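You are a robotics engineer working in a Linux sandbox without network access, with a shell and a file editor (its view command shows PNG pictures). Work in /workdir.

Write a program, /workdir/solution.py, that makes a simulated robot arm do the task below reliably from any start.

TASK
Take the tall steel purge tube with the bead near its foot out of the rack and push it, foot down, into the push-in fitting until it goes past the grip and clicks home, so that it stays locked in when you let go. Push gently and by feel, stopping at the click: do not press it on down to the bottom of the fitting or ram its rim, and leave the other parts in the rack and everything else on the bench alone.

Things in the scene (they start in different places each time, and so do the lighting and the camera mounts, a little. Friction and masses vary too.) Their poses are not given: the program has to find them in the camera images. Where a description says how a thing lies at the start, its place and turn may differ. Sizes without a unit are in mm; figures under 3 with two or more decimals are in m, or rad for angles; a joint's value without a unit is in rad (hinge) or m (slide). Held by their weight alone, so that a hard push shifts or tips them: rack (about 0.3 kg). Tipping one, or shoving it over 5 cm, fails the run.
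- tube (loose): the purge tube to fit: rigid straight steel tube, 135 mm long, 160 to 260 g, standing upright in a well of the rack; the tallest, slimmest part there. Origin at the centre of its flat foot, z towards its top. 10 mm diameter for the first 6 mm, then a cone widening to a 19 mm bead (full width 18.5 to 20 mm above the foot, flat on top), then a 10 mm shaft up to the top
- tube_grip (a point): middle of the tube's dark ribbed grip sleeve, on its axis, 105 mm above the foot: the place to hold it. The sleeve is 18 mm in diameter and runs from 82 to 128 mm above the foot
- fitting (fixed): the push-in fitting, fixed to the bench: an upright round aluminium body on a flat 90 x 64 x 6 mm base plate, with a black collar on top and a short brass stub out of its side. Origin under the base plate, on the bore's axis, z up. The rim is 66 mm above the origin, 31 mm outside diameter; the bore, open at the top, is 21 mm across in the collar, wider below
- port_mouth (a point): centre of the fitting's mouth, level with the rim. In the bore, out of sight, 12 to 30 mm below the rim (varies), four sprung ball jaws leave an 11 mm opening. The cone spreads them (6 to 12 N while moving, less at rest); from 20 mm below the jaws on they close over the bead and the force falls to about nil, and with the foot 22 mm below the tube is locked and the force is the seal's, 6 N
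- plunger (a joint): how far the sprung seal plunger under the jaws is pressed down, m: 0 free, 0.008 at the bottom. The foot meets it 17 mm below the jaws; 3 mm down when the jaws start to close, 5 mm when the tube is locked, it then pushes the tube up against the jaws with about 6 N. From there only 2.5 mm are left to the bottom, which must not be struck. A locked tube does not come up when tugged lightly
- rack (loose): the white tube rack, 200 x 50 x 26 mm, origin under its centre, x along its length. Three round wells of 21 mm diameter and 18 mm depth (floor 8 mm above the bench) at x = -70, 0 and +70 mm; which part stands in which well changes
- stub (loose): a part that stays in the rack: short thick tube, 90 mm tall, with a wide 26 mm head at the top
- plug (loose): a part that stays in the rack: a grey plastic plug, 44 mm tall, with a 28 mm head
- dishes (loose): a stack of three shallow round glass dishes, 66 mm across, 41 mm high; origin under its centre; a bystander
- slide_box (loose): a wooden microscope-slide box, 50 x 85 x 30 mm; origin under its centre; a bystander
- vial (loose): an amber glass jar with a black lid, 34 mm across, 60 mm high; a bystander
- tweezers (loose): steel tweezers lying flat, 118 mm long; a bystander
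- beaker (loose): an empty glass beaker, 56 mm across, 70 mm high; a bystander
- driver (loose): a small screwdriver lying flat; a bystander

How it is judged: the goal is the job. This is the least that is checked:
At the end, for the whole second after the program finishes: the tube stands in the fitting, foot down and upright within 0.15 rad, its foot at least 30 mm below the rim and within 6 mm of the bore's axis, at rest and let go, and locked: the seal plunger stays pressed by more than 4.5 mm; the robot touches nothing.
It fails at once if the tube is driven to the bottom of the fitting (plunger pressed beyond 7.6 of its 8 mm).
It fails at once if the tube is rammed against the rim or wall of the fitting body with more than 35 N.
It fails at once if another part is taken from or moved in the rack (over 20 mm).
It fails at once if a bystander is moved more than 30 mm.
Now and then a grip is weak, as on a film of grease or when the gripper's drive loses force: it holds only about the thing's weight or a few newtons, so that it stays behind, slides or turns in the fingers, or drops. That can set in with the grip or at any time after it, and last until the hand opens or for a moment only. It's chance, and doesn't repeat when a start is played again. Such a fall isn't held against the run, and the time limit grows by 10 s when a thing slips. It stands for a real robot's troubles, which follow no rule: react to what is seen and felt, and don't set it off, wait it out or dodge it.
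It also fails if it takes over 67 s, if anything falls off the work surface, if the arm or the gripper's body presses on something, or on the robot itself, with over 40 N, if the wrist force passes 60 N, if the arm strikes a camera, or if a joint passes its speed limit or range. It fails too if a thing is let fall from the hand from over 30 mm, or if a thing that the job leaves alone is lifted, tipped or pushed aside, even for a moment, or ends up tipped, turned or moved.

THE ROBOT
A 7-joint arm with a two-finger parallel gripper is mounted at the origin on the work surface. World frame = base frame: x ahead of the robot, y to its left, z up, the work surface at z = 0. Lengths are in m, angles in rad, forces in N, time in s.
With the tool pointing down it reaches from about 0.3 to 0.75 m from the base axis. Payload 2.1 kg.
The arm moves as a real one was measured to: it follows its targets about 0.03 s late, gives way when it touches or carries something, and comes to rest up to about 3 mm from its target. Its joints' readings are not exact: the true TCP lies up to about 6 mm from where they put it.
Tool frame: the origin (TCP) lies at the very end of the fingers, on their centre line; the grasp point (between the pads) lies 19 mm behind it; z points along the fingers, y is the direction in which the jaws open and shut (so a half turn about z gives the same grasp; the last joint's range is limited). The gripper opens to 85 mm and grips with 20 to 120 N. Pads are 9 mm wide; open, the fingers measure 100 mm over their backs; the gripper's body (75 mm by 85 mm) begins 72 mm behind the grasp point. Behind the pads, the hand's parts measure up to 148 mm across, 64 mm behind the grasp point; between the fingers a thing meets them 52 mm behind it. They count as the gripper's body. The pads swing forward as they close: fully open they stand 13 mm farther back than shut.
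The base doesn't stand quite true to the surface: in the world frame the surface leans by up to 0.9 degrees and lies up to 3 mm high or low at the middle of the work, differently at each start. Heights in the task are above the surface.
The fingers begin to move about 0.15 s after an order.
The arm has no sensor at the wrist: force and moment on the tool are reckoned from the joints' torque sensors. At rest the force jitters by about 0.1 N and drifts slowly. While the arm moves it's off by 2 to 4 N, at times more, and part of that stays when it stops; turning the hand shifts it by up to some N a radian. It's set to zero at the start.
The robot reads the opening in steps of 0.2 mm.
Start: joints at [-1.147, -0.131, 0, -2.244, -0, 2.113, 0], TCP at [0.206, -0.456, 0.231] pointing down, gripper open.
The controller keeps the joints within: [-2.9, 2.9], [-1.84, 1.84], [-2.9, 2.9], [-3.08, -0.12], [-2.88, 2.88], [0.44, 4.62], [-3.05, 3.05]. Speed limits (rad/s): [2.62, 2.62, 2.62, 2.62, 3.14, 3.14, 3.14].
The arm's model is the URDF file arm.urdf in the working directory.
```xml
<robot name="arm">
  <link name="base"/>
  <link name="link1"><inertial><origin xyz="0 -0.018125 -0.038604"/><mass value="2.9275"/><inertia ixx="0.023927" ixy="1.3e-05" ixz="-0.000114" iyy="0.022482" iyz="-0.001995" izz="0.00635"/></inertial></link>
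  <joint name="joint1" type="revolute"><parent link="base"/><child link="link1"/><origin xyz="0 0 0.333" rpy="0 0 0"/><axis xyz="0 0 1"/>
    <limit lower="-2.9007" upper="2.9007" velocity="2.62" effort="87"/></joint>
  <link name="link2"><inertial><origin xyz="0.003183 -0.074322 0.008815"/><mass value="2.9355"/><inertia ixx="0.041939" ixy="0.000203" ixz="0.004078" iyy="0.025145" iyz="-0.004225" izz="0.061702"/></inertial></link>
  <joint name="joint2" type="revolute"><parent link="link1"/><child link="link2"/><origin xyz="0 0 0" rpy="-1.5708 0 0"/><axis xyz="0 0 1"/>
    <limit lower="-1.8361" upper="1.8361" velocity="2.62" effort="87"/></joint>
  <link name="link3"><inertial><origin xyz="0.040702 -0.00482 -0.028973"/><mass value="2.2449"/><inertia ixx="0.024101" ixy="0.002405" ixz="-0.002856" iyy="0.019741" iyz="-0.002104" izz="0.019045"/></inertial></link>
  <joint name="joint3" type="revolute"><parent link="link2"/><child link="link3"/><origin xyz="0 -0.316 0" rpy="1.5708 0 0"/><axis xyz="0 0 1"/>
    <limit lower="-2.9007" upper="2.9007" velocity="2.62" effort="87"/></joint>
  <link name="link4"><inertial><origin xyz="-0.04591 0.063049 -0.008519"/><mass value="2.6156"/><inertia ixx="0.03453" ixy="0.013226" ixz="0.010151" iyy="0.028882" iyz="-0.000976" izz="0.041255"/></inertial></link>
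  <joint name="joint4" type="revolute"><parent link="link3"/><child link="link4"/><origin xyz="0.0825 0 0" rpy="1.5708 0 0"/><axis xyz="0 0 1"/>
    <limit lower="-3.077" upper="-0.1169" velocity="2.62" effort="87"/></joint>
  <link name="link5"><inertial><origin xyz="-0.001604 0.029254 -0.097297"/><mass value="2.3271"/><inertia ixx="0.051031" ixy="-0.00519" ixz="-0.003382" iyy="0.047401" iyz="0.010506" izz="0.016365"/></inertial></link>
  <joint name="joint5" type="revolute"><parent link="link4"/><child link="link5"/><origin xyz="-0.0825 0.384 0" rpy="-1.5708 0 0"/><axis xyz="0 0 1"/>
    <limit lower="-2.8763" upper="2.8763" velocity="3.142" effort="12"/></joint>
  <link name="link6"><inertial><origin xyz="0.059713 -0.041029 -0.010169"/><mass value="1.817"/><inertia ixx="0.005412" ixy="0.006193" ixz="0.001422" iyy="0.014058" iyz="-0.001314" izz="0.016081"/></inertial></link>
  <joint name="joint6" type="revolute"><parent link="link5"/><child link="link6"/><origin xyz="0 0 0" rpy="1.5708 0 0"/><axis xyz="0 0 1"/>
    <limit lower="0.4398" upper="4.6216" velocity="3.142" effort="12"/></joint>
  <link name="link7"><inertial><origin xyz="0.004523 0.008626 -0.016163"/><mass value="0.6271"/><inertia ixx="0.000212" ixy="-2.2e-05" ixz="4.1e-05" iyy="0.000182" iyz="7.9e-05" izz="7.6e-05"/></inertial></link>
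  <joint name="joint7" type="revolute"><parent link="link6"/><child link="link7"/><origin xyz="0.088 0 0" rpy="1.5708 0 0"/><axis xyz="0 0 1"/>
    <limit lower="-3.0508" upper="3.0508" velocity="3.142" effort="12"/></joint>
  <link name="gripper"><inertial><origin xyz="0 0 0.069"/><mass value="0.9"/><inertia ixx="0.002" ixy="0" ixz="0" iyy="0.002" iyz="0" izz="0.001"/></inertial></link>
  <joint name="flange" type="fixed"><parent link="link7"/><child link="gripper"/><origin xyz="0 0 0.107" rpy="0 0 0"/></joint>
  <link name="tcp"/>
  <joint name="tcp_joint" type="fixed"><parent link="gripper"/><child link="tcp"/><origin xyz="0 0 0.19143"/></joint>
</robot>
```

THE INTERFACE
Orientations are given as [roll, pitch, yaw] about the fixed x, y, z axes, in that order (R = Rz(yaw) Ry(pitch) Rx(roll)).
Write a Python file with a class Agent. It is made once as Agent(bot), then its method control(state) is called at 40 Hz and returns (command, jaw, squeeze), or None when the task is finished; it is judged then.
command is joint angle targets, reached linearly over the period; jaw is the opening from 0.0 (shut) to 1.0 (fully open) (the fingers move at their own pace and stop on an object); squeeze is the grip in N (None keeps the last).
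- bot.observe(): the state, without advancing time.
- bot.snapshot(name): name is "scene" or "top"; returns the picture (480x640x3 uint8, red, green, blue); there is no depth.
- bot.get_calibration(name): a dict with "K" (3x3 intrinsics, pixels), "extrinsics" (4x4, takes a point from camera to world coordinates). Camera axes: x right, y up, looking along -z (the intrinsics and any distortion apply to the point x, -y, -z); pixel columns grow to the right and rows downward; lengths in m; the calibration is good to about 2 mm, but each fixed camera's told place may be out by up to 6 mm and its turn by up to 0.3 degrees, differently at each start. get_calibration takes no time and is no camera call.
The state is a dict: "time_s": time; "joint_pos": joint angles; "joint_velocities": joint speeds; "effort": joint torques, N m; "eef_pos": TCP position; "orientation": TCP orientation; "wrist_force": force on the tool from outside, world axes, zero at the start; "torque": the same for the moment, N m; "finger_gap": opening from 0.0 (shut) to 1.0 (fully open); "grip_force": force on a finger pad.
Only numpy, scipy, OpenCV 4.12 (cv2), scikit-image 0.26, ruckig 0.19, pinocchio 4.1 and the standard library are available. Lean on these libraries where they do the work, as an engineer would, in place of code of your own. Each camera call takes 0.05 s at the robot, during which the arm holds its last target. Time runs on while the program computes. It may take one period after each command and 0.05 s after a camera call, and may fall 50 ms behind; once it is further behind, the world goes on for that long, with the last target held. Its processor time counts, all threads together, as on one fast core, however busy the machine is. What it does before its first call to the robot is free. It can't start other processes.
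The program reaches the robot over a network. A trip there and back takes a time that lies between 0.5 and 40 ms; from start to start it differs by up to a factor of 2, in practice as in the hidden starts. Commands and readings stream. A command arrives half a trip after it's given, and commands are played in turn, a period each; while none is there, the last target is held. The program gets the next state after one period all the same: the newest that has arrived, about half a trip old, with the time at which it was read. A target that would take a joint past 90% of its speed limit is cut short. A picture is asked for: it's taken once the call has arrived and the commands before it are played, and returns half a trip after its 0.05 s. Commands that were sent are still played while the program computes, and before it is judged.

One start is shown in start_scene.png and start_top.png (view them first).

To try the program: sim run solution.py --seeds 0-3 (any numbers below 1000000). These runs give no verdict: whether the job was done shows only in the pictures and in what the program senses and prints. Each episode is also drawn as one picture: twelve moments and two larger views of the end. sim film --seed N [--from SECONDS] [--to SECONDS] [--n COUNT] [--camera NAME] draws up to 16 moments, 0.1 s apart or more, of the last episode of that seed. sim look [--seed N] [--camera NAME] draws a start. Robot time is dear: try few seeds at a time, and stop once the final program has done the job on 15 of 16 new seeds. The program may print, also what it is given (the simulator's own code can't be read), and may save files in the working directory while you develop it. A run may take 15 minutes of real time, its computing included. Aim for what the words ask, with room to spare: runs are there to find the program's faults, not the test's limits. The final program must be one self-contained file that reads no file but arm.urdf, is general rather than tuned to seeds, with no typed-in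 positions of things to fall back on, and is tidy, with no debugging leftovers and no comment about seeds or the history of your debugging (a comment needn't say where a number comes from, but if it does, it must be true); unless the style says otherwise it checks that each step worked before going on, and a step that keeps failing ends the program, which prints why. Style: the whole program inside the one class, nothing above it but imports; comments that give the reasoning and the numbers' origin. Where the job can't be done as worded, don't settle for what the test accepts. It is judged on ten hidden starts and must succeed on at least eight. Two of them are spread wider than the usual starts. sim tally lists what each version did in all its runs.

View /workdir/start_scene.png

View /workdir/start_top.png

```bash
cd /workdir; ls -la; sim --help; sim run --help; sim look --help; nproc; python -V
```

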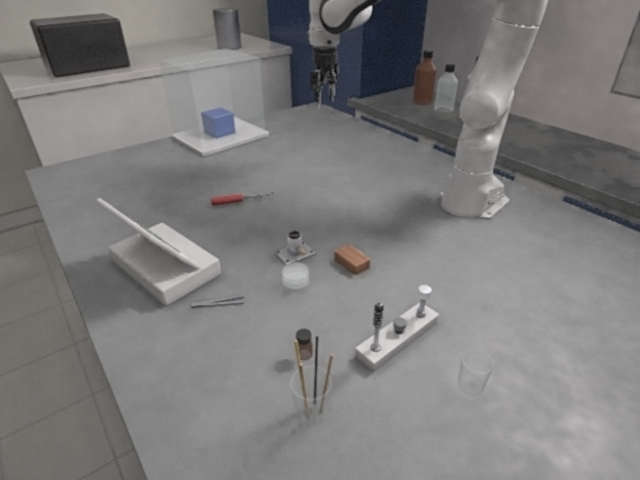

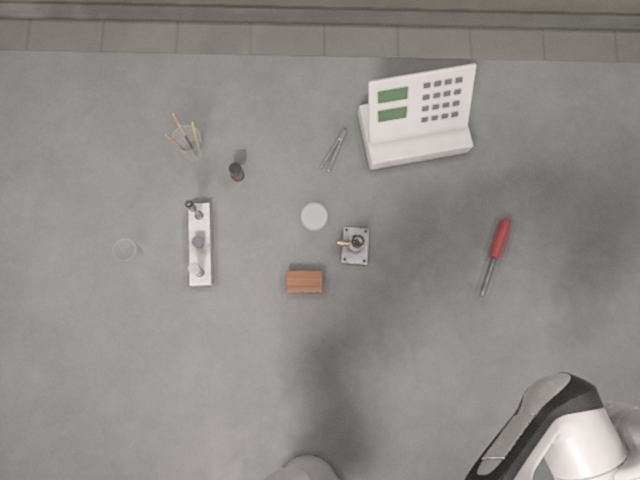

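```text
total 672
drwxr-xr-x  3 agent agent   4096 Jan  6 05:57 .
drwxr-xr-x 23 root  root    4096 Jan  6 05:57 ..
-rw-r--r--  1 agent agent   3549 Jan  1  1970 arm.urdf
drwxr-xr-x  2 agent agent   4096 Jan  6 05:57 pics
-rw-r--r--  1 agent agent 346873 Jan  1  1970 start_scene.png
-rw-r--r--  1 agent agent 322820 Jan  1  1970 start_top.png
usage: sim [-h] {run,look,film,tally} ...

positional arguments:
  {run,look,film,tally}

options:
  -h, --help            show this help message and exit
usage: sim run [-h] [--seeds SEEDS] [--film] program

positional arguments:
  program

options:
  -h, --help     show this help message and exit
  --seeds SEEDS
  --film
usage: sim look [-h] [--seed SEED] [--camera CAMERA]

options:
  -h, --help       show this help message and exit
  --seed SEED
  --camera CAMERA
4
Python 3.13.15
```

```bash
cd /workdir; ls pics; for s in 0 1 2 3; do sim look --seed $s; done; sim look --seed 1 --camera top; ls pics; sim film --help; sim tally
```

```text
picture: /workdir/pics/look_1.png
picture: /workdir/pics/look_2.png
picture: /workdir/pics/look_3.png
picture: /workdir/pics/look_4.png
picture: /workdir/pics/look_5.png
look_1.png
look_2.png
look_3.png
look_4.png
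look_5.png
usage: sim film [-h] [--seed SEED] [--from START] [--to STOP] [--n N]
                [--camera CAMERA]

options:
  -h, --help       show this help message and exit
  --seed SEED
  --from START
  --to STOP
  --n N
  --camera CAMERA
no runs yet
```

View /workdir/pics/look_1.png

View /workdir/pics/look_5.png

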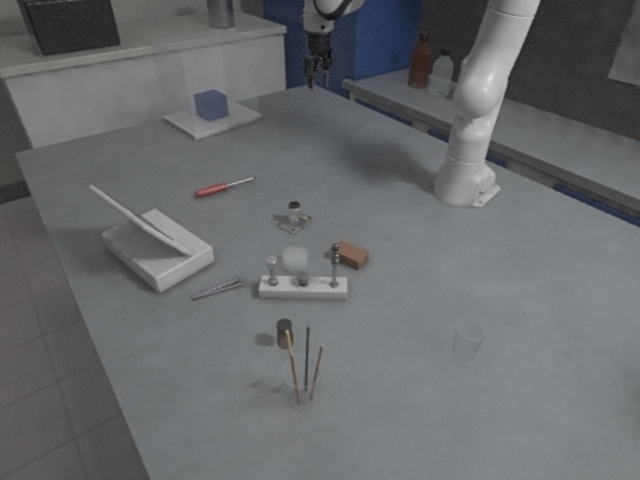

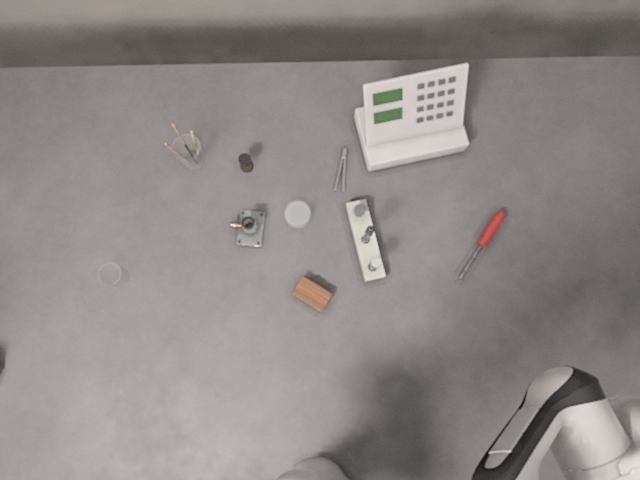

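```bash
cd /workdir; mkdir -p data; cat > cap.py <<'E'
import numpy as np, pickle, time, os
class Agent:
    def __init__(s,bot): s.bot=bot
    def control(s,st):
        b=s.bot
        d={'st':st}
        for c in('scene','top'):
            d[c]=[b.snapshot(c) for _ in range(3)]; d[c+'_cal']=b.get_calibration(c)
        print(st, d['scene_cal'], d['top_cal'], b.observe()['time_s'])
        n=len(os.listdir('/workdir/data'))
        pickle.dump(d,open('/workdir/data/c_%d.pkl'%time.time_ns(),'wb'))
        return None
E
time sim run cap.py --seeds 0-1; ls data
```

```text
seed 0: ran (1.75 s)
  peaks (forces smoothed over 0.04 s; joint_speed as a share of its limit): {'wrist_N': 0.06, 'joint_speed': 0.0}
  printed:
    {'time_s': 0.0, 'joint_pos': array([-1.14700982e+00, -1.31844219e-01,  2.76496000e-05, -2.24572770e+00,
           -2.83432579e-05,  2.11195287e+00,  1.85896768e-05]), 'joint_velocities': array([-0.00145847, -0.00010852, -0.0014186 ,  0.00092301,  0.00045473,
            0.00276358, -0.00075814]), 'effort': array([ -0.0943569 , -26.5742894 ,  -0.21334412,  24.01575324,
             0.68357561,   2.72048639,  -0.06707272]), 'eef_pos': array([ 0.20522312, -0.45489936,  0.23069342]), 'orientation': array([ 3.14156472e+00,  1.93061149e-03, -1.14698640e+00]), 'wrist_force': array([0., 0., 0.]), 'torque': array([-0.00206259, -0.00133416, -0.00310246]), 'grip_force': 0.0, 'finger_gap': 0.9997306791569087} {'K': array([[433.79101934,   0.        , 317.26680773],
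           [  0.        , 433.79101934, 236.5618315 ],
           [  0.        ,   0.        ,   1.        ]]), 'extrinsics': array([[-0.80085283, -0.35516388,  0.48217565,  1.05029748],
           [ 0.59870208, -0.49339175,  0.63096782,  0.6688463 ],
           [ 0.01380451,  0.79399193,  0.60777154,  0.72531427],
           [ 0.        ,  0.        ,  0.        ,  1.        ]])} {'K': array([[503.06296043,   0.        , 313.05626129],
           [  0.        , 503.06296043, 240.9184464 ],
           [  0.        ,   0.        ,   1.        ]]), 'extrinsics': array([[-0.00729338,  0.9822929 , -0.18720968,  0.34424293],
           [-0.99995167, -0.00839855, -0.00511087, -0.01687541],
           [-0.00659266,  0.18716335,  0.98230668,  1.21662544],
           [ 0.        ,  0.        ,  0.        ,  1.        ]])} 0.4417
seed 1: ran (1.75 s)
  peaks (forces smoothed over 0.04 s; joint_speed as a share of its limit): {'wrist_N': 0.1, 'joint_speed': 0.0}
  printed:
    {'time_s': 0.0, 'joint_pos': array([-1.14699796e+00, -1.31830906e-01,  2.20718996e-06, -2.24573798e+00,
           -2.21030257e-05,  2.11198462e+00, -4.95551216e-06]), 'joint_velocities': array([-1.30050126e-03, -2.74974243e-04,  1.60688523e-03,  8.25876781e-04,
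            9.90681810e-04,  1.32165573e-03,  3.39307925e-05]), 'effort': array([  0.30528226, -26.65449498,   0.23781953,  23.99940632,
             0.69788522,   2.71701291,  -0.06816875]), 'eef_pos': array([ 0.20522009, -0.45490483,  0.23068484]), 'orientation': array([ 3.14157345e+00,  1.92244824e-03, -1.14697943e+00]), 'wrist_force': array([0., 0., 0.]), 'torque': array([ 0.00306153, -0.00700465,  0.0020724 ]), 'grip_force': 0.0, 'finger_gap': 0.9997306791569087} {'K': array([[433.79101934,   0.        , 317.26680773],
           [  0.        , 433.79101934, 236.5618315 ],
           [  0.        ,   0.        ,   1.        ]]), 'extrinsics': array([[-0.78604753, -0.35210946,  0.50808287,  1.06170624],
           [ 0.61797639, -0.46795675,  0.63176076,  0.65176385],
           [ 0.01531187,  0.81057721,  0.58543158,  0.6733903 ],
           [ 0.        ,  0.        ,  0.        ,  1.        ]])} {'K': array([[503.06296043,   0.        , 313.05626129],
           [  0.        , 503.06296043, 240.9184464 ],
           [  0.        ,   0.        ,   1.        ]]), 'extrinsics': array([[-0.02017975,  0.98301582, -0.18240798,  0.34090373],
           [-0.99979344, -0.02028288,  0.00130033,  0.00455351],
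           [-0.00242151,  0.18239655,  0.98322207,  1.23828828],
           [ 0.        ,  0.        ,  0.        ,  1.        ]])} 0.4417
2 run
c_1799215073062798271.pkl
c_1799215073250969290.pkl

real	0m3.703s
user	0m0.024s
sys	0m0.008s
```

```bash
cd /workdir; sed -i '/print(st/d' cap.py; sim run cap.py --seeds 2-23 | grep -c ran; cd data; i=0; for f in $(ls c_*|sort); do mv $f s$i.pkl; i=$((i+1)); done; cd ..; cat > v.py <<'E'
import pickle,cv2,numpy as np
D=[pickle.load(open(f'data/s{i}.pkl','rb')) for i in range(24)]
for c,(x0,x1,y0,y1) in (('top',(120,500,130,350)),('scene',(160,540,160,400))):
    ims=[np.mean(d[c],0).astype(np.uint8)[y0:y1,x0:x1,::-1] for d in D]
    cv2.imwrite(f'm_{c}.png',np.vstack([np.hstack(ims[i:i+4]) for i in range(0,24,4)]))
d=D[0];print(np.std(np.array(d['top'],float),0).mean())
E
python v.py
```

View /workdir/m_top.png

View /workdir/m_scene.png

```text
22
0.9105716956931188
```

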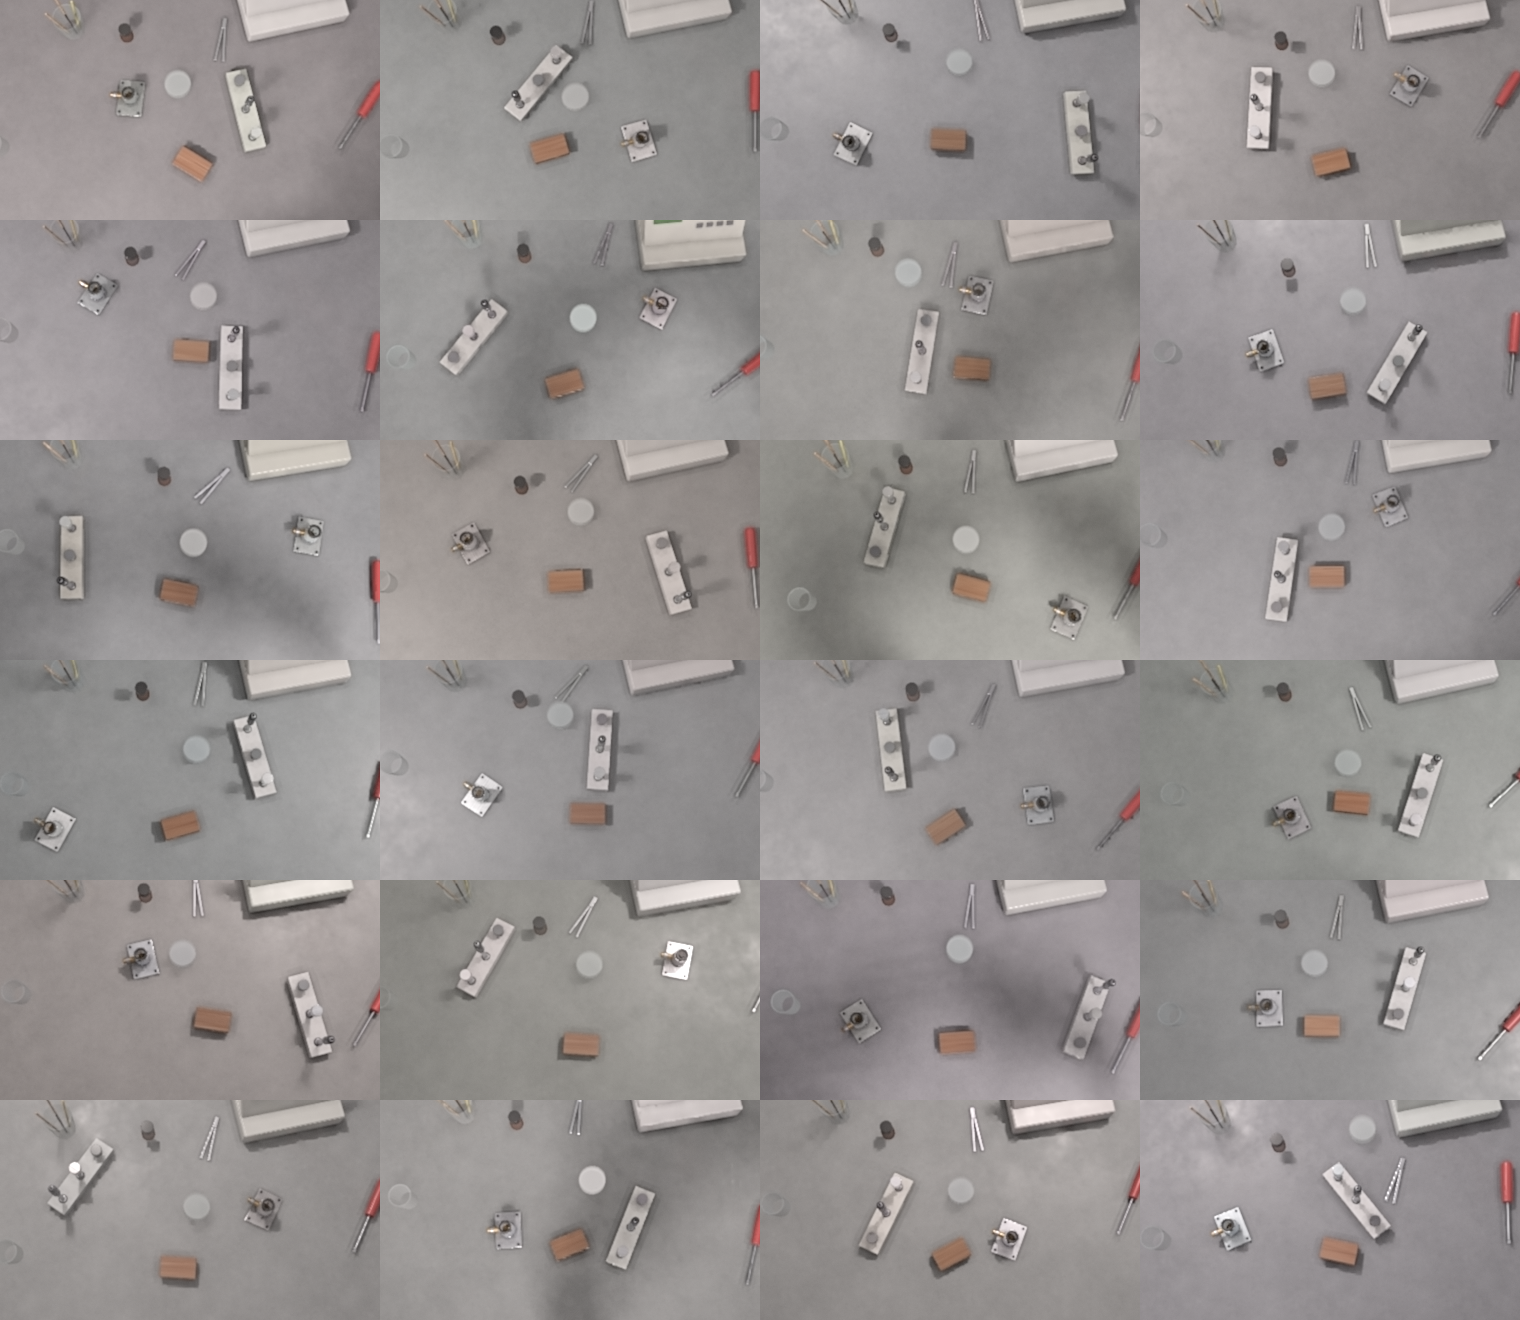

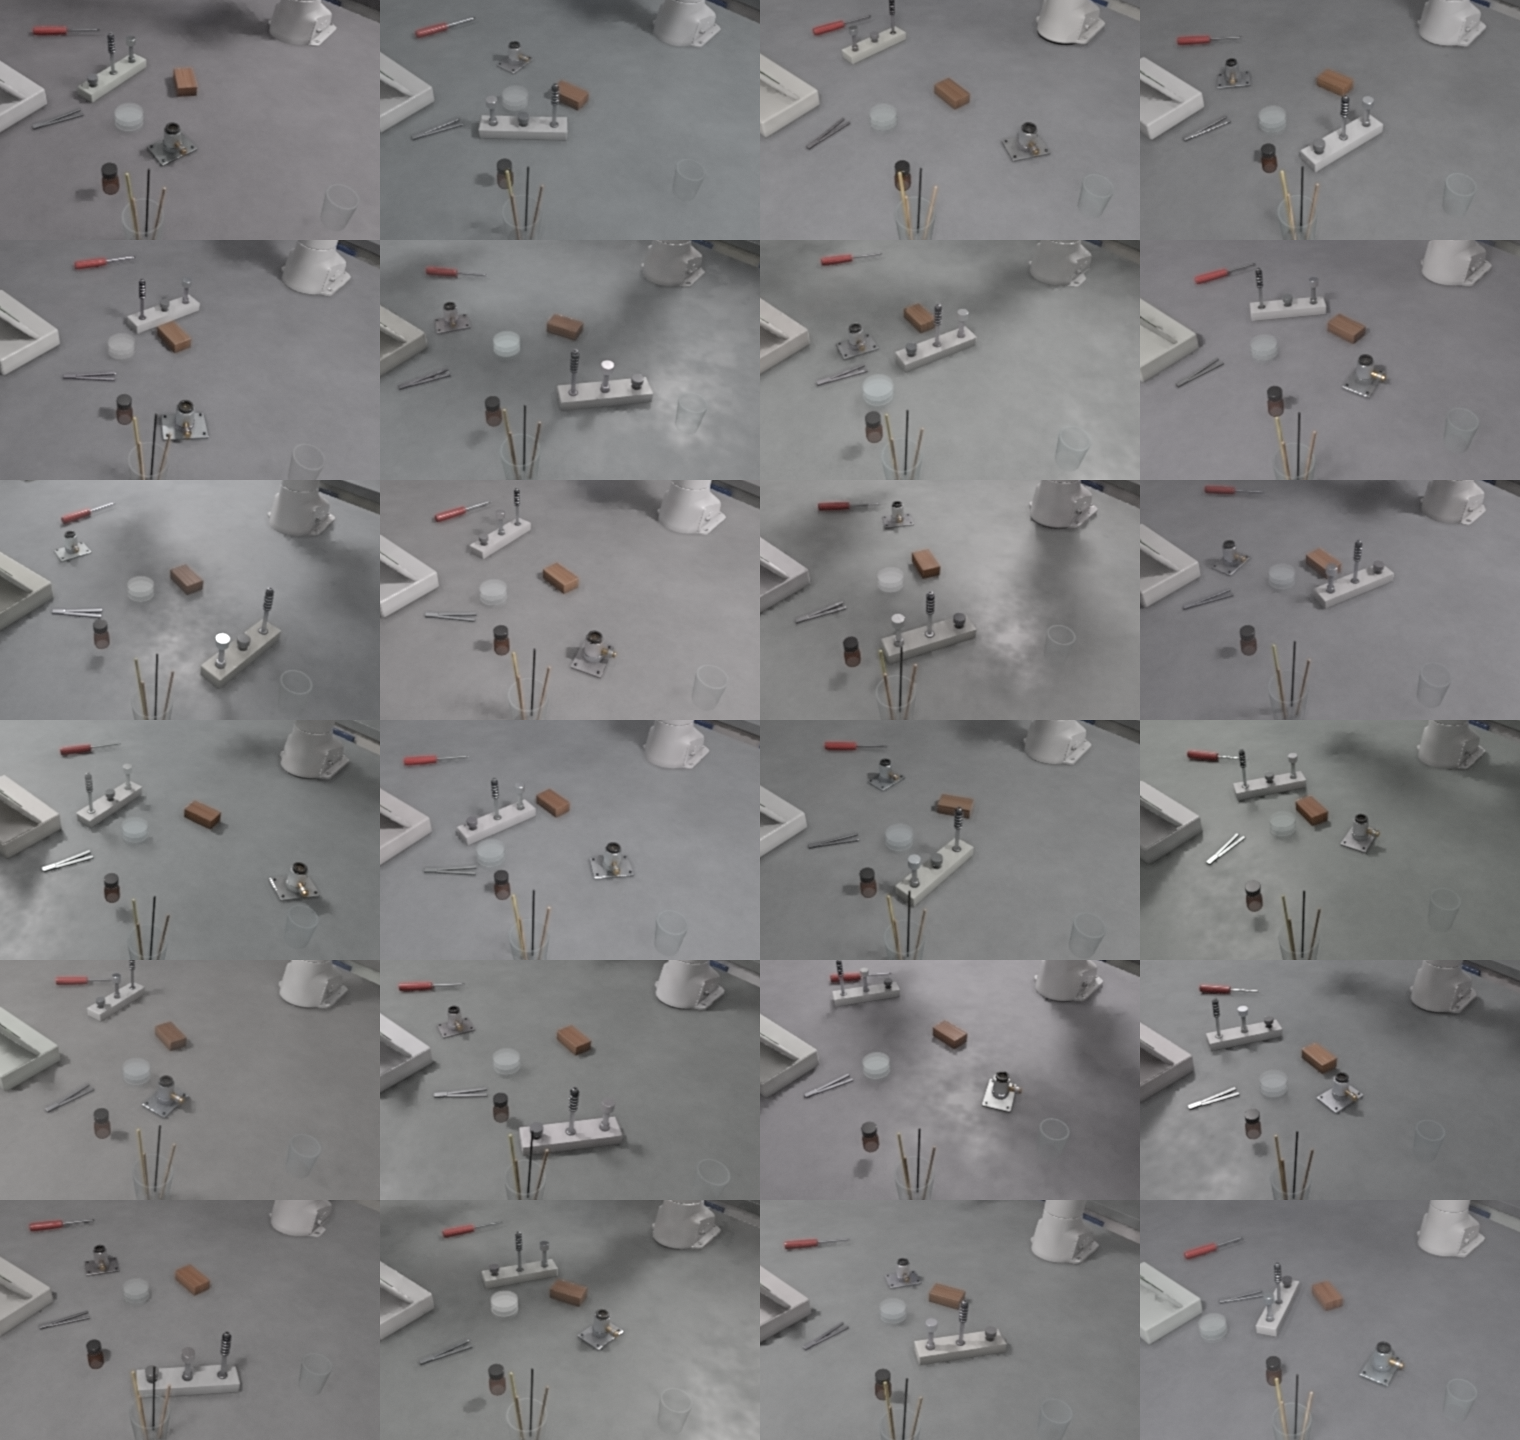

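```bash
cd /workdir; cat > v.py <<'E'
import pickle,cv2,numpy as np
D=[pickle.load(open(f'data/s{i}.pkl','rb')) for i in range(24)]
def crop(i,c,x,y,r=40,k=6):
    im=np.mean(D[i][c],0).astype(np.uint8)[y-r:y+r,x-r:x+r,::-1]
    return cv2.resize(im,None,fx=k,fy=k,interpolation=cv2.INTER_CUBIC)
a=[crop(0,'top',248,228),crop(0,'top',366,238),crop(13,'top',221,264)]
b=[crop(0,'scene',332,300),crop(0,'scene',272,226),crop(17,'scene',350,300)]
c=[crop(12,'scene',455,320),crop(12,'scene',268,230),crop(20,'scene',380,320)]
cv2.imwrite('z.png',np.vstack([np.hstack(a),np.hstack(b),np.hstack(c)]))
E
python v.py
```

View /workdir/z.png

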